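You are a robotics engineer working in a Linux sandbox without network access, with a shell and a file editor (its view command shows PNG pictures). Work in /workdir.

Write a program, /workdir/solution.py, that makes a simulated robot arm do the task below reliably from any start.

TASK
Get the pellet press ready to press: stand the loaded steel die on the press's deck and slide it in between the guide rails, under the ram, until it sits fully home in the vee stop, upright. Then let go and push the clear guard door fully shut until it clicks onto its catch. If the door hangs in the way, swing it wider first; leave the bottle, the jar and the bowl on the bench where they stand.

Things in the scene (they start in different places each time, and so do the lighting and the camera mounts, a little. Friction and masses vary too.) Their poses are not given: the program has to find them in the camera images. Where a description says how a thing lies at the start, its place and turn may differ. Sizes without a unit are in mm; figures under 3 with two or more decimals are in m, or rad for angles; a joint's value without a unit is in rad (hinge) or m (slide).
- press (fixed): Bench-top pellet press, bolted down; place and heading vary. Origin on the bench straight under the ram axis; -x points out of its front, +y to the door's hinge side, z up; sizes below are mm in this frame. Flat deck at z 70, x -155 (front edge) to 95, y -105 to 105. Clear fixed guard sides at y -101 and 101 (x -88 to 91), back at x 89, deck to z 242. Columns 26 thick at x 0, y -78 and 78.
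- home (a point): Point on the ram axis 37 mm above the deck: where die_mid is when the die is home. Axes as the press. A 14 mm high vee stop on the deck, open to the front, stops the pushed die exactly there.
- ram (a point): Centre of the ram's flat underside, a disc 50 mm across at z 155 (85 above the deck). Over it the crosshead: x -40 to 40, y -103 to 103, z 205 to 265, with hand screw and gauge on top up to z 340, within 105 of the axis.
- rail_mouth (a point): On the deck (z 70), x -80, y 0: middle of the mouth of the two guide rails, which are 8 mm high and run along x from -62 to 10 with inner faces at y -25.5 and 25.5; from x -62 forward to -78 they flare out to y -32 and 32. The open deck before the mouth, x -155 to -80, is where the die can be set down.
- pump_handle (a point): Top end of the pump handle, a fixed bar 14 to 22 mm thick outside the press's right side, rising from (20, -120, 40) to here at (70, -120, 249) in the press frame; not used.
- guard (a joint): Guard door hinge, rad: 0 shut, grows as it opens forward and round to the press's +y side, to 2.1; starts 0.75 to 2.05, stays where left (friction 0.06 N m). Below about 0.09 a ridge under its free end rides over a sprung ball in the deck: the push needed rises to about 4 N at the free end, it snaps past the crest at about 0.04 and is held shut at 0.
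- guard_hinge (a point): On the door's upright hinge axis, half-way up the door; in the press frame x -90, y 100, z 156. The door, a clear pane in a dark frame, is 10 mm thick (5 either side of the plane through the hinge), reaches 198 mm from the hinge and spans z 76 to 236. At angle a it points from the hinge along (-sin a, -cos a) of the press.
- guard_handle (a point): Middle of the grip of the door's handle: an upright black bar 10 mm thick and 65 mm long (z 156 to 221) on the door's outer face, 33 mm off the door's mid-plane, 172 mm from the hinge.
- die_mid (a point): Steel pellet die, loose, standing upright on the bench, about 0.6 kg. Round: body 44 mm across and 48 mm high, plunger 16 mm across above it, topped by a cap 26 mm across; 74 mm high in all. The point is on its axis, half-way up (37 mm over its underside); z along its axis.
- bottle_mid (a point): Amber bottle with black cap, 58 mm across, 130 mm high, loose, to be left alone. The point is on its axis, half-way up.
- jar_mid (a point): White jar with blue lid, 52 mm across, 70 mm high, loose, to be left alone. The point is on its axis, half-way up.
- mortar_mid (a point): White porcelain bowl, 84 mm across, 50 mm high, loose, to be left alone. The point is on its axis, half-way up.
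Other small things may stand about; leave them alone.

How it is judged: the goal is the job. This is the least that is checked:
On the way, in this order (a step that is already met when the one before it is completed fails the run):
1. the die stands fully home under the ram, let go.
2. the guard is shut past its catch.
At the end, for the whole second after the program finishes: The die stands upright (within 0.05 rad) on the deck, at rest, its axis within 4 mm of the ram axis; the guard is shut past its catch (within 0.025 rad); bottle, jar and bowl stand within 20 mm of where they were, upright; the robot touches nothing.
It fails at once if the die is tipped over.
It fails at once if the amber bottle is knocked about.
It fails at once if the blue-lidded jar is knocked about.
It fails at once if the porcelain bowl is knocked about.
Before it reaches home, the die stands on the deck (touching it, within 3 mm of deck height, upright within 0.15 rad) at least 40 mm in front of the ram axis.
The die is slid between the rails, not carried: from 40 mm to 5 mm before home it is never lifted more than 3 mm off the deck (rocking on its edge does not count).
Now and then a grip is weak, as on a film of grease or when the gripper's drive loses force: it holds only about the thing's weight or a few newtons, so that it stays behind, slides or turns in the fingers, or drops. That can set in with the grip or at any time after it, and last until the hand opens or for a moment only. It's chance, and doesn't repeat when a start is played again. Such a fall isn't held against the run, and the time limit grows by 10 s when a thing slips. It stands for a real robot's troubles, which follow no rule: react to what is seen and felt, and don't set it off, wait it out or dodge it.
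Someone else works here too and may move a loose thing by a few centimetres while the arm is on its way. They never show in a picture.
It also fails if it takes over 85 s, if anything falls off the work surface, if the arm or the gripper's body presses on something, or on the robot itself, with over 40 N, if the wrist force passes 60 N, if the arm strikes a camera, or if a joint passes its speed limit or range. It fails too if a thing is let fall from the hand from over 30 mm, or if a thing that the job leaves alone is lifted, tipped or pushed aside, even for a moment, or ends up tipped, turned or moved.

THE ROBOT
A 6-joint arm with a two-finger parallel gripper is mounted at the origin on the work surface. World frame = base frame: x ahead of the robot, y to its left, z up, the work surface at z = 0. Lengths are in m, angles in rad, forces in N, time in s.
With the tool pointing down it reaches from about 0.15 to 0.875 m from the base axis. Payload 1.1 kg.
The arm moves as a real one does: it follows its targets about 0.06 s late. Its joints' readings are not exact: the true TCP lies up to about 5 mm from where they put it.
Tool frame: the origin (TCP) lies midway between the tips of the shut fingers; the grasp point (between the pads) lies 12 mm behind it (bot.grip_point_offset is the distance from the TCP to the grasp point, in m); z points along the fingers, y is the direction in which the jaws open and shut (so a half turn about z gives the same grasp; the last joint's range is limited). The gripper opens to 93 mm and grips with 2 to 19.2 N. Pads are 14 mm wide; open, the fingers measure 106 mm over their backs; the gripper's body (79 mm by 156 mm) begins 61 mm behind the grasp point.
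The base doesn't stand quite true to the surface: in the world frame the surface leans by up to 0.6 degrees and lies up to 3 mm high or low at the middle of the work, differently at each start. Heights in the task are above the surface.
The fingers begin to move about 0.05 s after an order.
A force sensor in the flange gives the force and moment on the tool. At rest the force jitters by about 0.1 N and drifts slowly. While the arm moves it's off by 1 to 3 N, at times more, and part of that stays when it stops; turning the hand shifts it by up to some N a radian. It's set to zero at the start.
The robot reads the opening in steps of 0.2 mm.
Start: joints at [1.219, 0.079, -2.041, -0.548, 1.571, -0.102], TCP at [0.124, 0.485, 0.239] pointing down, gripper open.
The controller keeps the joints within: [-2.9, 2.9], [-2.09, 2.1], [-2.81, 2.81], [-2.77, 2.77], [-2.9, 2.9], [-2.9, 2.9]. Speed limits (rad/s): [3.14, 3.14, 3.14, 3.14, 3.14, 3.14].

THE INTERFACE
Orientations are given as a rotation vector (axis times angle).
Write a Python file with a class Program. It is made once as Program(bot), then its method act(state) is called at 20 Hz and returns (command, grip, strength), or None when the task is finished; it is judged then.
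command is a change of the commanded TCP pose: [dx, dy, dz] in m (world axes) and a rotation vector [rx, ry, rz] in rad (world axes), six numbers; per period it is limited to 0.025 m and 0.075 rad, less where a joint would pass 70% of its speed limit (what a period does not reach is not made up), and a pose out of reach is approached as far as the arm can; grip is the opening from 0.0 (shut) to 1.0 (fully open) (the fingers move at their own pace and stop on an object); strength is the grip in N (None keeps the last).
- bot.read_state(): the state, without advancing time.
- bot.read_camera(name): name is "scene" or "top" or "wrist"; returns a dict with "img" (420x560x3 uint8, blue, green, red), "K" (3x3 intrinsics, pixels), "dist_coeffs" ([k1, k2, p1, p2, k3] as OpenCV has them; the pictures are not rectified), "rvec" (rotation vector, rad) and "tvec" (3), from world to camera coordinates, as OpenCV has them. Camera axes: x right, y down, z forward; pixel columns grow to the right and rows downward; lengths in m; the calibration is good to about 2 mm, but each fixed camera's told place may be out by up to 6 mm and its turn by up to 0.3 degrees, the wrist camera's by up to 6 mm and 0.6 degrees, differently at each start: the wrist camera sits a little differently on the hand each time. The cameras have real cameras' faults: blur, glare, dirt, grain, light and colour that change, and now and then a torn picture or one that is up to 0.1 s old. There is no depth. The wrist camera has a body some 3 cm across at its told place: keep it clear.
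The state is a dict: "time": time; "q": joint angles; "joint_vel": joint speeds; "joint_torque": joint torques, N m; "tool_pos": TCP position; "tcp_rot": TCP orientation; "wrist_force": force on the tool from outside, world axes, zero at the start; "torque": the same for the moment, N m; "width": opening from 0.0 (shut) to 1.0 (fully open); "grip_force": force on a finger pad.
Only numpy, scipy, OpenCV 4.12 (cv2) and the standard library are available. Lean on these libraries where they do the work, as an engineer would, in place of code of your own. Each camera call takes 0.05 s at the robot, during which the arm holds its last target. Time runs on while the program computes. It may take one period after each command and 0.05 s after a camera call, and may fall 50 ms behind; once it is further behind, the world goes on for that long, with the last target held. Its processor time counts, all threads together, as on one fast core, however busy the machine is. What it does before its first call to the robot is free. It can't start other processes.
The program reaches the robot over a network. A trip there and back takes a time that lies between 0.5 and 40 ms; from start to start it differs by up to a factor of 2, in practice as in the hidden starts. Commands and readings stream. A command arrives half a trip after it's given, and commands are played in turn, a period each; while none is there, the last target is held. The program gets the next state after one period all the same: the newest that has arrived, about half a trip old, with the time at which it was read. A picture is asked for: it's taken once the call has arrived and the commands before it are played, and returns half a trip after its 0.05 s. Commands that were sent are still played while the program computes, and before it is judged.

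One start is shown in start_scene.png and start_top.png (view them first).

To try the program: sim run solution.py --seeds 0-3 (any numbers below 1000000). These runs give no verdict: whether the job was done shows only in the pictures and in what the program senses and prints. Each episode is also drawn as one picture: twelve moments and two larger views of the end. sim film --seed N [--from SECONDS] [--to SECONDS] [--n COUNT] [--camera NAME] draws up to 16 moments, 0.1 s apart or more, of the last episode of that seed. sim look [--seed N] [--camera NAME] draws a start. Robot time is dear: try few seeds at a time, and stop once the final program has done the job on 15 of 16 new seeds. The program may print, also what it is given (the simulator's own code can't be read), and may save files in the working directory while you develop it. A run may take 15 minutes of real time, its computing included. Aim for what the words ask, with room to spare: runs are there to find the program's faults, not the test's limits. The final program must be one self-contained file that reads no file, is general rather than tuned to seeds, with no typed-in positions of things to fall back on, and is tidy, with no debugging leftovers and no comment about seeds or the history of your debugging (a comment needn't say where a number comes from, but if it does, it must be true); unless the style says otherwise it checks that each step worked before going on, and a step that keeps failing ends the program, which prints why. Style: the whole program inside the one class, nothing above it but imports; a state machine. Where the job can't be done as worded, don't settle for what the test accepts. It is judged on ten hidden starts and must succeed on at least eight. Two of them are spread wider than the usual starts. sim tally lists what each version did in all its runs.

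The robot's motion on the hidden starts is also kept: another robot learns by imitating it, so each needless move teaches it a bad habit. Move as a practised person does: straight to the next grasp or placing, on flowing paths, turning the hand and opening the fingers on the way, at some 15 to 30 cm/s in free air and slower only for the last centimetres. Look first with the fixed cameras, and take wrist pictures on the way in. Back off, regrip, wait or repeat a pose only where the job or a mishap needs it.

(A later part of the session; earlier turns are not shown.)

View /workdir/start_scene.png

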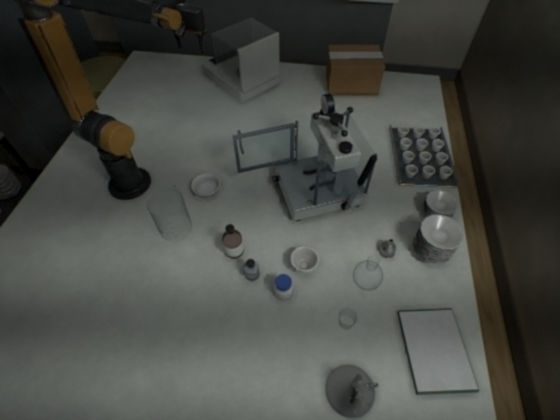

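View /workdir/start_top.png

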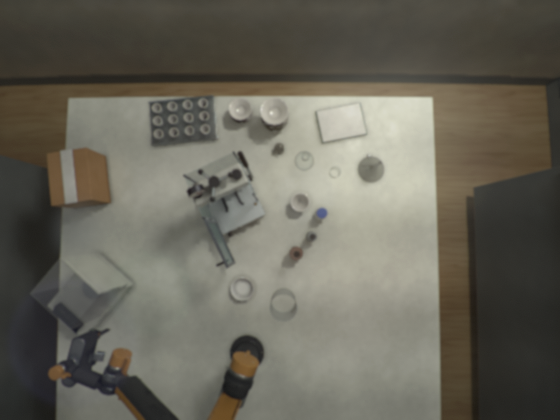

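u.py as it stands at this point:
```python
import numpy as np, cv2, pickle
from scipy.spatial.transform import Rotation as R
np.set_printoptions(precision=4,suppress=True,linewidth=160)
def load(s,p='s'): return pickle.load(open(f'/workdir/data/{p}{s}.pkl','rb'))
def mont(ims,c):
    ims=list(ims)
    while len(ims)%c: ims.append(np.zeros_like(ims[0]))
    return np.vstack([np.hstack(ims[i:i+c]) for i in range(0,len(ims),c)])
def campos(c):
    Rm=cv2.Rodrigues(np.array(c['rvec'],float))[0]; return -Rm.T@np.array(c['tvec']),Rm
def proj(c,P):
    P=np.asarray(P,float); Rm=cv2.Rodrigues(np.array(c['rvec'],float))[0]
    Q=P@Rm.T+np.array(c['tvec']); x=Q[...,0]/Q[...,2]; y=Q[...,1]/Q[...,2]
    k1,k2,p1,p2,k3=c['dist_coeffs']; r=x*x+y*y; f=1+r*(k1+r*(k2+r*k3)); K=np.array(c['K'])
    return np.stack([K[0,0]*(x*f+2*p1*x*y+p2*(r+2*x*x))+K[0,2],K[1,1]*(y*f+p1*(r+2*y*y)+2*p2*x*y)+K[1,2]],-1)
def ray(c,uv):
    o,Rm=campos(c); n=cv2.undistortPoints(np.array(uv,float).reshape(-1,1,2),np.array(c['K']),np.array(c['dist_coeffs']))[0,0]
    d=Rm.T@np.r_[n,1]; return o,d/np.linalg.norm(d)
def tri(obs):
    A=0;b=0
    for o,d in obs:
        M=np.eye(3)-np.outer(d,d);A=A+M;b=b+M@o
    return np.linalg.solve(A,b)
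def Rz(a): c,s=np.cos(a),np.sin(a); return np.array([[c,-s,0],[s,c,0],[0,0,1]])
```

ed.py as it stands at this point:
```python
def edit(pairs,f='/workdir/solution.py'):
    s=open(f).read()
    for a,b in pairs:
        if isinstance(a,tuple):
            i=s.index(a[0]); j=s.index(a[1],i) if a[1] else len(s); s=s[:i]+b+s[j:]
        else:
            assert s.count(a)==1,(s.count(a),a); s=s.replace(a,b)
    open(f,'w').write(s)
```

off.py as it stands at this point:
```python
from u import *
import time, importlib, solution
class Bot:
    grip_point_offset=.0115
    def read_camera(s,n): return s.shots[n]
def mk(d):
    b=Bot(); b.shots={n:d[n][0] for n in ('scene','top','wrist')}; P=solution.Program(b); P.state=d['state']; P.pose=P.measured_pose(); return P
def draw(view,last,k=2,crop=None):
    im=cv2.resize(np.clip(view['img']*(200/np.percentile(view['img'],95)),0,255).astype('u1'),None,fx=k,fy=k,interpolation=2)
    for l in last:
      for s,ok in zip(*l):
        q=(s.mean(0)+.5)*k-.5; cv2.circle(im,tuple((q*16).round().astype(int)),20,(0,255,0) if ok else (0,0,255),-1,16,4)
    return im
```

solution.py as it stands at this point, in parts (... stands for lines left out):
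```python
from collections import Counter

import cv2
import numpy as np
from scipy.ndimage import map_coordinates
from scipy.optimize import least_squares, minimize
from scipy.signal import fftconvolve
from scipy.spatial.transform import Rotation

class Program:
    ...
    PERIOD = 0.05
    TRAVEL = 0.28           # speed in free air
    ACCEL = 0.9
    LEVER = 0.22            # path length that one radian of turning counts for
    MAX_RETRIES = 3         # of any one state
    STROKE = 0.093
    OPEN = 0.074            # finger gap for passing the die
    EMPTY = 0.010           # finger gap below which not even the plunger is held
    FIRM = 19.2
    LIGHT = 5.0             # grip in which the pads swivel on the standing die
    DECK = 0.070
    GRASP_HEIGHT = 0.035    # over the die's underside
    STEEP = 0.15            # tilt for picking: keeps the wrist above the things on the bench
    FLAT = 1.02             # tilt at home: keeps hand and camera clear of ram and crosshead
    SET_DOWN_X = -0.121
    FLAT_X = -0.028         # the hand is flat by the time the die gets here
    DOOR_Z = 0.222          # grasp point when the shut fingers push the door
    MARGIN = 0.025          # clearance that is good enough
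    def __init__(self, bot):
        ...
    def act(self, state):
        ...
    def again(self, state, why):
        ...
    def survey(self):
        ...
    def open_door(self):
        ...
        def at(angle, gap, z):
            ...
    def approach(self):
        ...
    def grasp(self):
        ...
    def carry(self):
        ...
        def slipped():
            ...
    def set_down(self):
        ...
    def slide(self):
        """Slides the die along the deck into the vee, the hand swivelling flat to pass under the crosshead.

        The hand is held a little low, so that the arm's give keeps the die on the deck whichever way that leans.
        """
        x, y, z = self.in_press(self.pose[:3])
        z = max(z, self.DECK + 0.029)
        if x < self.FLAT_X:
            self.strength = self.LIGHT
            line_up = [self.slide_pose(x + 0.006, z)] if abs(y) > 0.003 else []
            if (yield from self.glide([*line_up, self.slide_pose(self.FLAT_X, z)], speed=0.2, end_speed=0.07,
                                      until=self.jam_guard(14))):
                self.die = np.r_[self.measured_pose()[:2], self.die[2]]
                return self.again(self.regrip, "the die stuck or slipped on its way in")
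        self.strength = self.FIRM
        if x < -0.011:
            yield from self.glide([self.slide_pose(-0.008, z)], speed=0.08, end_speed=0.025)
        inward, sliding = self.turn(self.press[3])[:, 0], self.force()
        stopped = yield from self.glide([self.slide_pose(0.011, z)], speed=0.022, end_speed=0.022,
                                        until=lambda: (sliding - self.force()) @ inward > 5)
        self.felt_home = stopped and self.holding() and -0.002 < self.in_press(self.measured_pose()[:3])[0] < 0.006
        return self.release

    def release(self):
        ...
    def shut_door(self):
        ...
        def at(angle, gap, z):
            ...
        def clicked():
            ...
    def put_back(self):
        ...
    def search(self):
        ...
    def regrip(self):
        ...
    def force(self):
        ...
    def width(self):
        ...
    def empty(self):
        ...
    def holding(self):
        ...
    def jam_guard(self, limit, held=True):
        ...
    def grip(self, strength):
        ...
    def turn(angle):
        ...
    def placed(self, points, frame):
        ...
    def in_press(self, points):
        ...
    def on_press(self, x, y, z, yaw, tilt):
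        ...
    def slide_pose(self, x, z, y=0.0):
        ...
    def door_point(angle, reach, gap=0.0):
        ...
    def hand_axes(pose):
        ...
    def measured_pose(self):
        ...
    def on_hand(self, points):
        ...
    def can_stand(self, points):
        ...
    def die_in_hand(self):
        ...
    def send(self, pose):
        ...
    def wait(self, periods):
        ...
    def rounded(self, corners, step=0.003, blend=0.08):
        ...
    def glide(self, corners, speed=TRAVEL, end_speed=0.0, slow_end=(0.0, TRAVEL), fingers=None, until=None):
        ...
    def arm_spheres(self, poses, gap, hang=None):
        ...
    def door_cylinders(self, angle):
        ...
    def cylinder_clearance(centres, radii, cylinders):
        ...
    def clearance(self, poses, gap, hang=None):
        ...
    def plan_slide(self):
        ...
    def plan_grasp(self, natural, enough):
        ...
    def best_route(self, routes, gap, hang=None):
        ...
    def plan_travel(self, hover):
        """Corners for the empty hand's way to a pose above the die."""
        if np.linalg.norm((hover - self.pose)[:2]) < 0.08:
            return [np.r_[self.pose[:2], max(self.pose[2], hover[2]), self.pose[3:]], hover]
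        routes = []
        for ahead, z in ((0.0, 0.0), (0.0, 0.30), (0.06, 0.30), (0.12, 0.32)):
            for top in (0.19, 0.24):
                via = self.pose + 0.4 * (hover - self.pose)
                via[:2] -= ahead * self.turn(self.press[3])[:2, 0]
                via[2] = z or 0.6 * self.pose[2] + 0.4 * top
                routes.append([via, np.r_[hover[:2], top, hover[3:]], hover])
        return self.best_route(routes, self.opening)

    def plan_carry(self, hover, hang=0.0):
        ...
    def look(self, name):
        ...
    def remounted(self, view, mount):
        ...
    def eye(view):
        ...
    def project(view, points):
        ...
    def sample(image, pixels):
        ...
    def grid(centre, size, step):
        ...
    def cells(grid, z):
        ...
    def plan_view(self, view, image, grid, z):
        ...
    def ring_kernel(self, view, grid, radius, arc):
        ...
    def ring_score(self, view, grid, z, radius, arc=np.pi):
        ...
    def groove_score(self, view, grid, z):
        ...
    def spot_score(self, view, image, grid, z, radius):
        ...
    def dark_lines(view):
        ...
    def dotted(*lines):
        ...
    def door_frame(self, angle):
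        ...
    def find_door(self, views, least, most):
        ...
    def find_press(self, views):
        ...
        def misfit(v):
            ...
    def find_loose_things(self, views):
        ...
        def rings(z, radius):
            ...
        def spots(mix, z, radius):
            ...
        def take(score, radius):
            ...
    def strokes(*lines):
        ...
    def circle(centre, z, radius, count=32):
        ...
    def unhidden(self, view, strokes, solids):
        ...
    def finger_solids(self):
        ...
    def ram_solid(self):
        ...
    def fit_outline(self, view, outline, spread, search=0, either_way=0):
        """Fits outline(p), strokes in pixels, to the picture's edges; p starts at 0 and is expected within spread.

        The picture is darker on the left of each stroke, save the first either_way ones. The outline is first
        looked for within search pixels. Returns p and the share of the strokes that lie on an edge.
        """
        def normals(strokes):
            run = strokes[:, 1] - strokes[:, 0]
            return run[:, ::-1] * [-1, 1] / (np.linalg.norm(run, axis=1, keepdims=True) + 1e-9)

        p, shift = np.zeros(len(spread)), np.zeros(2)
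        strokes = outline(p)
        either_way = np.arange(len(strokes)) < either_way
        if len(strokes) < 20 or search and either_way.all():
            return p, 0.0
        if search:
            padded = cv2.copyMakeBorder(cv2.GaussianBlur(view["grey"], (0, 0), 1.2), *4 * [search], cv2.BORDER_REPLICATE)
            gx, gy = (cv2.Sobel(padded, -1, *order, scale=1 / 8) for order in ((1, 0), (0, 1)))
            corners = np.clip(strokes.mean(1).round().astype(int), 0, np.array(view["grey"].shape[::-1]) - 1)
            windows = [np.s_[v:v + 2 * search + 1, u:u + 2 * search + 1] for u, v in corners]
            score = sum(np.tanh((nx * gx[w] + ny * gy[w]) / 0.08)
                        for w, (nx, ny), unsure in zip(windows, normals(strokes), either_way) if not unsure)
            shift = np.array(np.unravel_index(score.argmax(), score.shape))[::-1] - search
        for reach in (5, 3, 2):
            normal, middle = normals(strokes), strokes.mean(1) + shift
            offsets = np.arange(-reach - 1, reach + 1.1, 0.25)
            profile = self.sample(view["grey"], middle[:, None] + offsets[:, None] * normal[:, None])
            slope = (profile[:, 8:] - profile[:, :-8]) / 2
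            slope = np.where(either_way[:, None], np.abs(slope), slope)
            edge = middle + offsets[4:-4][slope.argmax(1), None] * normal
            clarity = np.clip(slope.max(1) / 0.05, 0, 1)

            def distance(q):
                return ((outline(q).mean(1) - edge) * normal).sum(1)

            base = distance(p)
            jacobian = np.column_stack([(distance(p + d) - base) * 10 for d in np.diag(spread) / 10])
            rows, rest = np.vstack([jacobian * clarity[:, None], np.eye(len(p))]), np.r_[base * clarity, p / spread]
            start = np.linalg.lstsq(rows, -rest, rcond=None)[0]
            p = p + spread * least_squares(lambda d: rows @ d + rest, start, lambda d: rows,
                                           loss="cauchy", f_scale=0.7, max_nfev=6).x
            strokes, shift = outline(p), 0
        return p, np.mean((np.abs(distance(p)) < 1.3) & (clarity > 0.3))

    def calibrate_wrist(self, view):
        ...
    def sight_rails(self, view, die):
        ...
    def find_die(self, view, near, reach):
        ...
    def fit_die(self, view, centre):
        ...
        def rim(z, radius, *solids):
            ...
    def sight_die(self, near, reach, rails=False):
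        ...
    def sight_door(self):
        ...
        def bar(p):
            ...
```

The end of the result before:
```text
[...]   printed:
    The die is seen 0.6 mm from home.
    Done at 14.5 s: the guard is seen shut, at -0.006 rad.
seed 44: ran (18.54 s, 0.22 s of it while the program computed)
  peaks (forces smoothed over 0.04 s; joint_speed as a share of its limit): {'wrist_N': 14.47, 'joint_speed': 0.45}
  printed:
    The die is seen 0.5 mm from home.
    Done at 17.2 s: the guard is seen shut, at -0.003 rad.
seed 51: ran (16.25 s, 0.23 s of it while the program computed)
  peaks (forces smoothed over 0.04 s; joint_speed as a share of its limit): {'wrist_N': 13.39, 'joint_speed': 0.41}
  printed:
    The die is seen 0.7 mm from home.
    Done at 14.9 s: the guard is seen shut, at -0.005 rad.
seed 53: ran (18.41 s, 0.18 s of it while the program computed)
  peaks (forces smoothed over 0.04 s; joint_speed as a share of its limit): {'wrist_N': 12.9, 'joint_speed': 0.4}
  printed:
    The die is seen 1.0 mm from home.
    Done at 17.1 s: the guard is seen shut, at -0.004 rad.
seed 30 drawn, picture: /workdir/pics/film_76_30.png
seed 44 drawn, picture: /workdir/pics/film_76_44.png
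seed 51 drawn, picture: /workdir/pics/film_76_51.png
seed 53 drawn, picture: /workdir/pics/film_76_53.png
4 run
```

```bash
cd /workdir; cat > plot.py <<'E'
from u import *
import sys
rows=[]
for s in sys.argv[1:]:
    d=load(s,'r'); L=d['log']; t=np.array([l['state']['time'] for l in L]); p=np.array([l['meas'] for l in L]); F=np.array([l['state']['wrist_force'] for l in L])
    im=np.full((400,1900,3),255,'u1'); names=list(dict.fromkeys(l['step'] for l in L)); col=lambda l:[(0,0,0),(200,0,0),(0,150,0),(0,0,220),(200,0,200),(0,160,200),(150,150,0),(100,100,100),(0,90,255),(90,0,90)][names.index(l['step'])]
    v=np.r_[0,np.linalg.norm(np.diff(p[:,:3],axis=0),axis=1)/np.maximum(np.diff(t),.01)]
    for i in range(1,len(L)):
        c=col(L[i]); f=lambda a,b:cv2.line(im,tuple(map(int,a)),tuple(map(int,b)),c,1,16)
        f(*[(220-p[k,1]*420,390-p[k,0]*500) for k in(i-1,i)]); f(*[(700-p[k,1]*480,390-p[k,2]*900) for k in(i-1,i)])
        f(*[(950+t[k]*52,200-v[k]*550) for k in(i-1,i)])
        for j in range(3): cv2.line(im,*[(int(950+t[k]*52),int(310-F[k,j]*6)) for k in(i-1,i)],[(0,0,255),(0,160,0),(255,0,0)][j],1,16)
    cv2.putText(im,s,(5,20),0,.7,0); rows.append(im)
cv2.imwrite('a.png',np.vstack(rows))
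E
python3 plot.py 30 44 51 53; sim film --seed 51 --from 3.8 --to 6 --n 6 --camera wrist
```

View /workdir/a.png

View /workdir/pics/film_76_51.png

```text
picture: /workdir/pics/part_1_51.png
```

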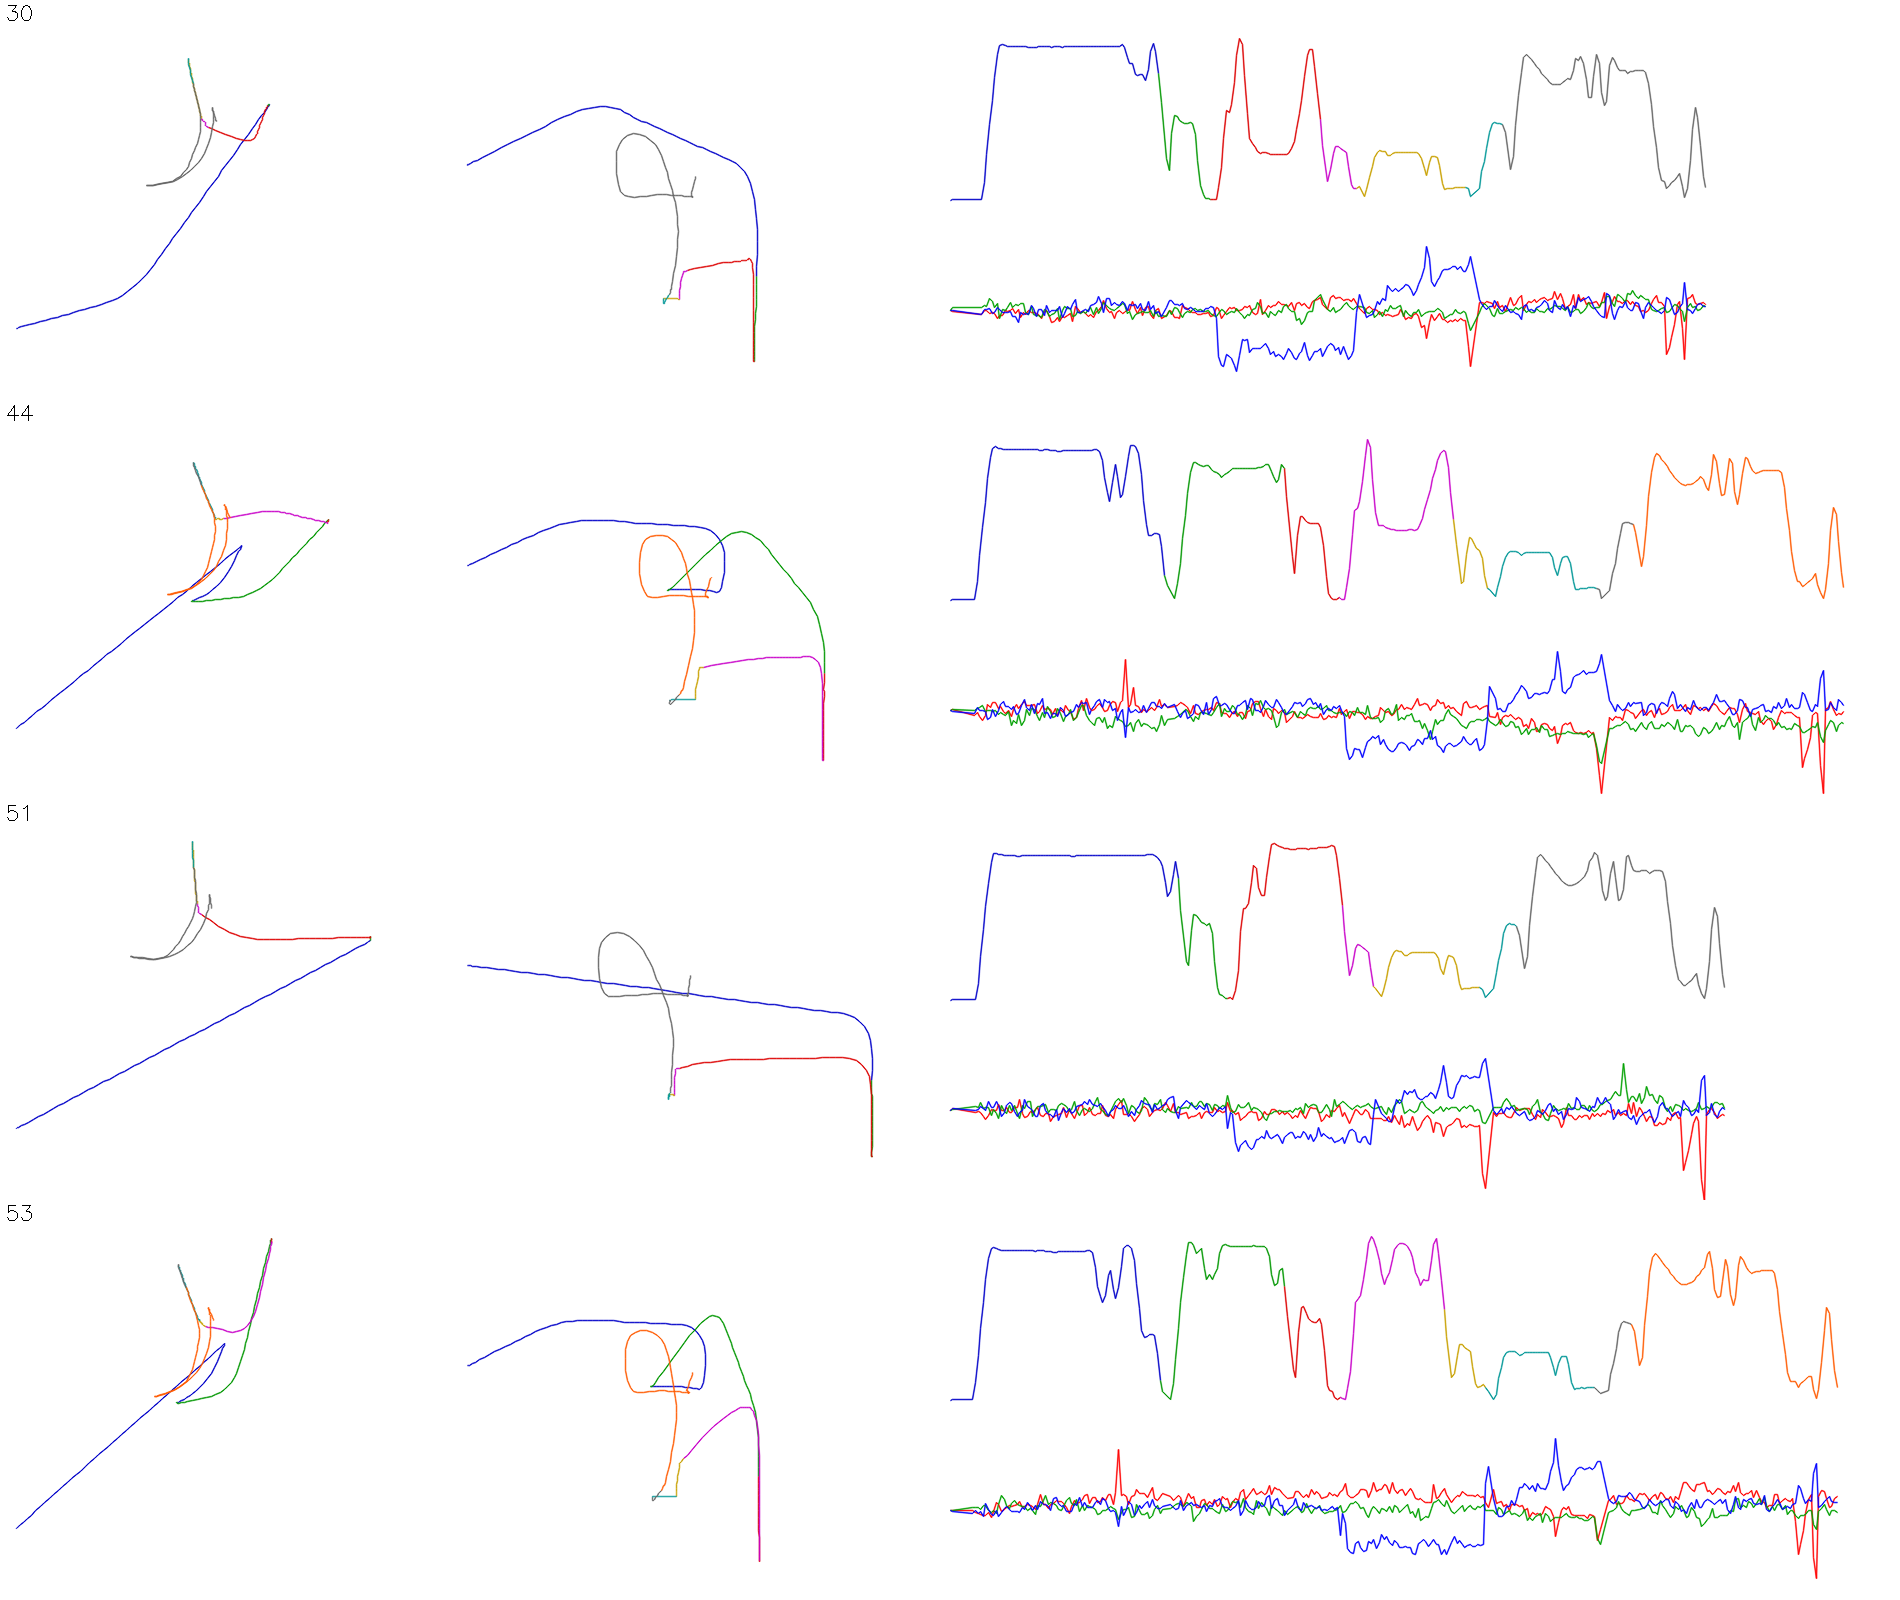

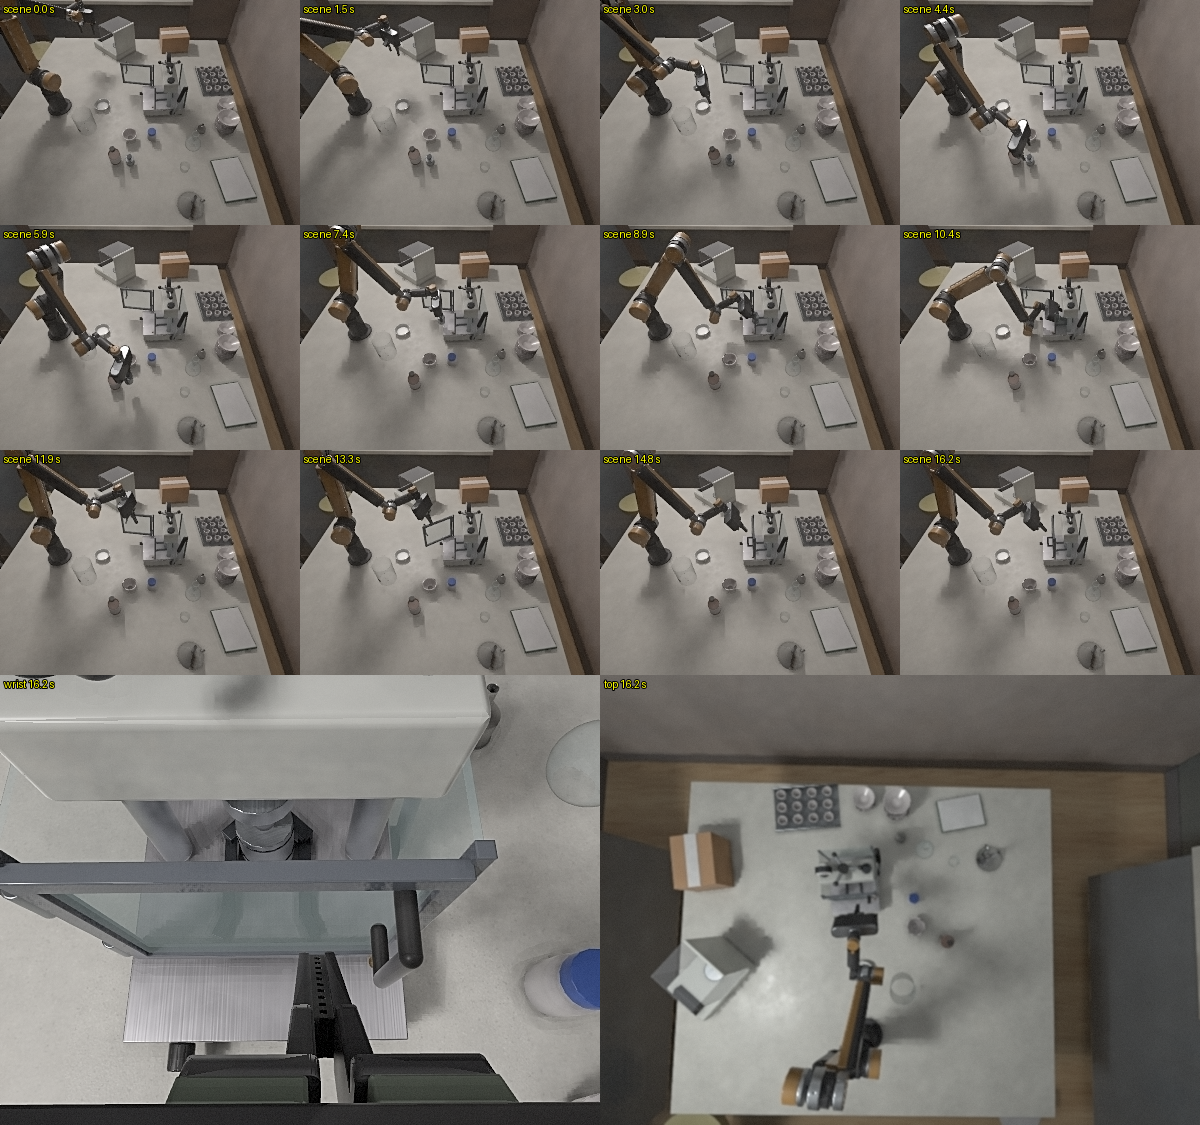

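```bash
cd /workdir; cat > e10.py <<'E'
from ed import edit
edit([
("""        for ahead, z in ((0.0, 0.0), (0.0, 0.30), (0.06, 0.30), (0.12, 0.32)):
            for top in (0.19, 0.24):
                via = self.pose + 0.4 * (hover - self.pose)
                via[:2] -= ahead * self.turn(self.press[3])[:2, 0]
                via[2] = z or 0.6 * self.pose[2] + 0.4 * top
                routes.append([via, np.r_[hover[:2], top, hover[3:]], hover])
""","""        for detour, climb, top in product((0.0, 0.06, 0.12), (0.0, 0.09), (0.19, 0.24)):
            above = np.r_[hover[:2], top, hover[3:]]
            via = self.pose + 0.4 * (above - self.pose)
            via[:3] += self.turn(self.press[3]) @ [-detour, 0, climb]
            routes.append([via, above, hover])
"""),
("from collections import Counter\n","from collections import Counter\nfrom itertools import product\n"),
("self.jam_guard(14)","self.jam_guard(18)"),
("""            padded = cv2.copyMakeBorder(cv2.GaussianBlur(view["grey"], (0, 0), 1.2), *4 * [search], cv2.BORDER_REPLICATE)
""","""            padded = np.pad(cv2.GaussianBlur(view["grey"], (0, 0), 1.2), search, "edge")
"""),
])
E
python3 e10.py; cat > t10.py <<'E'
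from off import *
for s in range(0,56,2):
    P=mk(load(s)); V=[P.look('scene'),P.look('top')]; P.find_press(V); P.find_loose_things(V); P.plan_slide(); o=P.door<P.door_needed
    if o: P.door=P.door_needed+.15; P.pose=P.on_press(*P.door_point(P.door_needed+.13,.165,-.012),.222,.25,.25); P.opening=0
    r=P.plan_travel(P.plan_grasp(P.press[3],.022)[0]+[0,0,.075,0,0]); a,p=P.rounded(r,.01); c=P.clearance(p,P.opening)
    print(s,o,'zmax %.3f len %.2f room %.3f %.3f'%(p[:,2].max(),a[-1],c.min(),c[6:].min()),'beaker %.3f'%P.cylinder_clearance(*P.arm_spheres(p,.074),[(.228,-.16,.05,.145)]).min())
E
python3 t10.py; time sim run solution.py --seeds 1000-1007
```

```text
0 False zmax 0.249 len 0.93 room 0.045 0.045 beaker 0.178
2 False zmax 0.249 len 0.85 room 0.045 0.045 beaker 0.098
4 False zmax 0.249 len 0.90 room 0.054 0.054 beaker 0.103
6 False zmax 0.249 len 0.99 room 0.045 0.045 beaker 0.152
8 False zmax 0.249 len 1.04 room 0.069 0.069 beaker 0.071
10 True zmax 0.281 len 0.47 room -0.001 0.051 beaker 0.128
12 True zmax 0.218 len 0.76 room -0.004 0.043 beaker 0.142
14 True zmax 0.284 len 0.59 room -0.003 0.044 beaker 0.200
16 False zmax 0.308 len 1.03 room 0.030 0.030 beaker 0.218
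18 False zmax 0.249 len 1.06 room 0.060 0.060 beaker 0.165
20 True zmax 0.285 len 0.67 room -0.004 0.051 beaker 0.210
22 True zmax 0.282 len 0.53 room -0.002 0.051 beaker 0.206
24 True zmax 0.285 len 0.76 room -0.005 0.038 beaker 0.196
26 False zmax 0.249 len 1.07 room 0.046 0.046 beaker 0.087
28 True zmax 0.284 len 0.57 room -0.002 0.053 beaker 0.099
30 False zmax 0.327 len 0.92 room 0.024 0.024 beaker 0.167
32 False zmax 0.249 len 1.04 room 0.077 0.077 beaker 0.062
34 True zmax 0.283 len 0.51 room -0.001 0.051 beaker 0.050
36 False zmax 0.249 len 1.03 room 0.069 0.069 beaker 0.070
38 False zmax 0.249 len 0.94 room 0.024 0.024 beaker 0.157
40 False zmax 0.249 len 1.00 room 0.064 0.064 beaker 0.076
42 True zmax 0.282 len 0.52 room -0.002 0.052 beaker 0.141
44 True zmax 0.283 len 0.54 room -0.001 0.042 beaker 0.182
46 False zmax 0.249 len 0.96 room 0.068 0.068 beaker 0.113
48 False zmax 0.249 len 1.06 room 0.029 0.029 beaker 0.134
50 True zmax 0.222 len 0.34 room -0.000 0.042 beaker 0.088
52 True zmax 0.287 len 0.64 room -0.000 0.054 beaker 0.153
54 True zmax 0.282 len 0.53 room -0.003 0.045 beaker 0.094
seed 1000: ran (18.3 s, 0.16 s of it while the program computed)
  peaks (forces smoothed over 0.04 s; joint_speed as a share of its limit): {'wrist_N': 13.4, 'joint_speed': 0.41}; upsets: ['die was moved 30 mm at 5.1 s']
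  printed:
    The die is seen 0.5 mm from home.
    Done at 16.9 s: the guard is seen shut, at -0.002 rad.
seed 1001: ran (17.57 s, 0.09 s of it while the program computed)
  peaks (forces smoothed over 0.04 s; joint_speed as a share of its limit): {'wrist_N': 12.16, 'joint_speed': 0.38}; upsets: ['die was moved 31 mm at 5.3 s']
  printed:
    The die is seen 1.2 mm from home.
    Done at 16.2 s: the guard is seen shut, at 0.003 rad.
seed 1002: ran (18.77 s, 0.14 s of it while the program computed)
  peaks (forces smoothed over 0.04 s; joint_speed as a share of its limit): {'wrist_N': 15.05, 'joint_speed': 0.41}
  printed:
    The die is seen 0.6 mm from home.
    Done at 17.4 s: the guard is seen shut, at -0.000 rad.
seed 1003: ran (15.08 s, 0.17 s of it while the program computed)
  peaks (forces smoothed over 0.04 s; joint_speed as a share of its limit): {'wrist_N': 13.36, 'joint_speed': 0.4}; upsets: ['die was moved 34 mm at 2.6 s']
  printed:
    The die is seen 0.7 mm from home.
    Done at 13.7 s: the guard is seen shut, at 0.002 rad.
seed 1004: ran (16.24 s, 0.11 s of it while the program computed)
  peaks (forces smoothed over 0.04 s; joint_speed as a share of its limit): {'wrist_N': 11.17, 'joint_speed': 0.42}; upsets: ['die was moved 32 mm at 3.4 s']
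  printed:
    The die is seen 0.5 mm from home.
    Done at 14.9 s: the guard is seen shut, at 0.002 rad.
seed 1005: ran (16.04 s, 0.27 s of it while the program computed)
  peaks (forces smoothed over 0.04 s; joint_speed as a share of its limit): {'wrist_N': 10.99, 'joint_speed': 0.41}
  printed:
    The die is seen 0.7 mm from home.
    Done at 14.7 s: the guard is seen shut, at -0.002 rad.
seed 1006: ran (17.73 s, 0.22 s of it while the program computed)
  peaks (forces smoothed over 0.04 s; joint_speed as a share of its limit): {'wrist_N': 13.89, 'joint_speed': 0.42}; upsets: ['die was moved 27 mm at 4.0 s']
  printed:
    The die is seen 0.4 mm from home.
    Done at 16.4 s: the guard is seen shut, at 0.001 rad.
seed 1007: ran (18.46 s, 0.17 s of it while the program computed)
  peaks (forces smoothed over 0.04 s; joint_speed as a share of its limit): {'wrist_N': 13.03, 'joint_speed': 0.42}; upsets: ['die was moved 19 mm at 5.1 s']
  printed:
    The die is seen 1.0 mm from home.
    Done at 17.1 s: the guard is seen shut, at -0.003 rad.
seed 1000 drawn, picture: /workdir/pics/film_84_1000.png
seed 1001 drawn, picture: /workdir/pics/film_84_1001.png
seed 1002 drawn, picture: /workdir/pics/film_84_1002.png
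seed 1003 drawn, picture: /workdir/pics/film_84_1003.png
seed 1004 drawn, picture: /workdir/pics/film_84_1004.png
seed 1005 drawn, picture: /workdir/pics/film_84_1005.png
seed 1006 drawn, picture: /workdir/pics/film_84_1006.png
seed 1007 drawn, picture: /workdir/pics/film_84_1007.png
8 run

real	2m2.926s
user	0m0.094s
sys	0m0.020s
```

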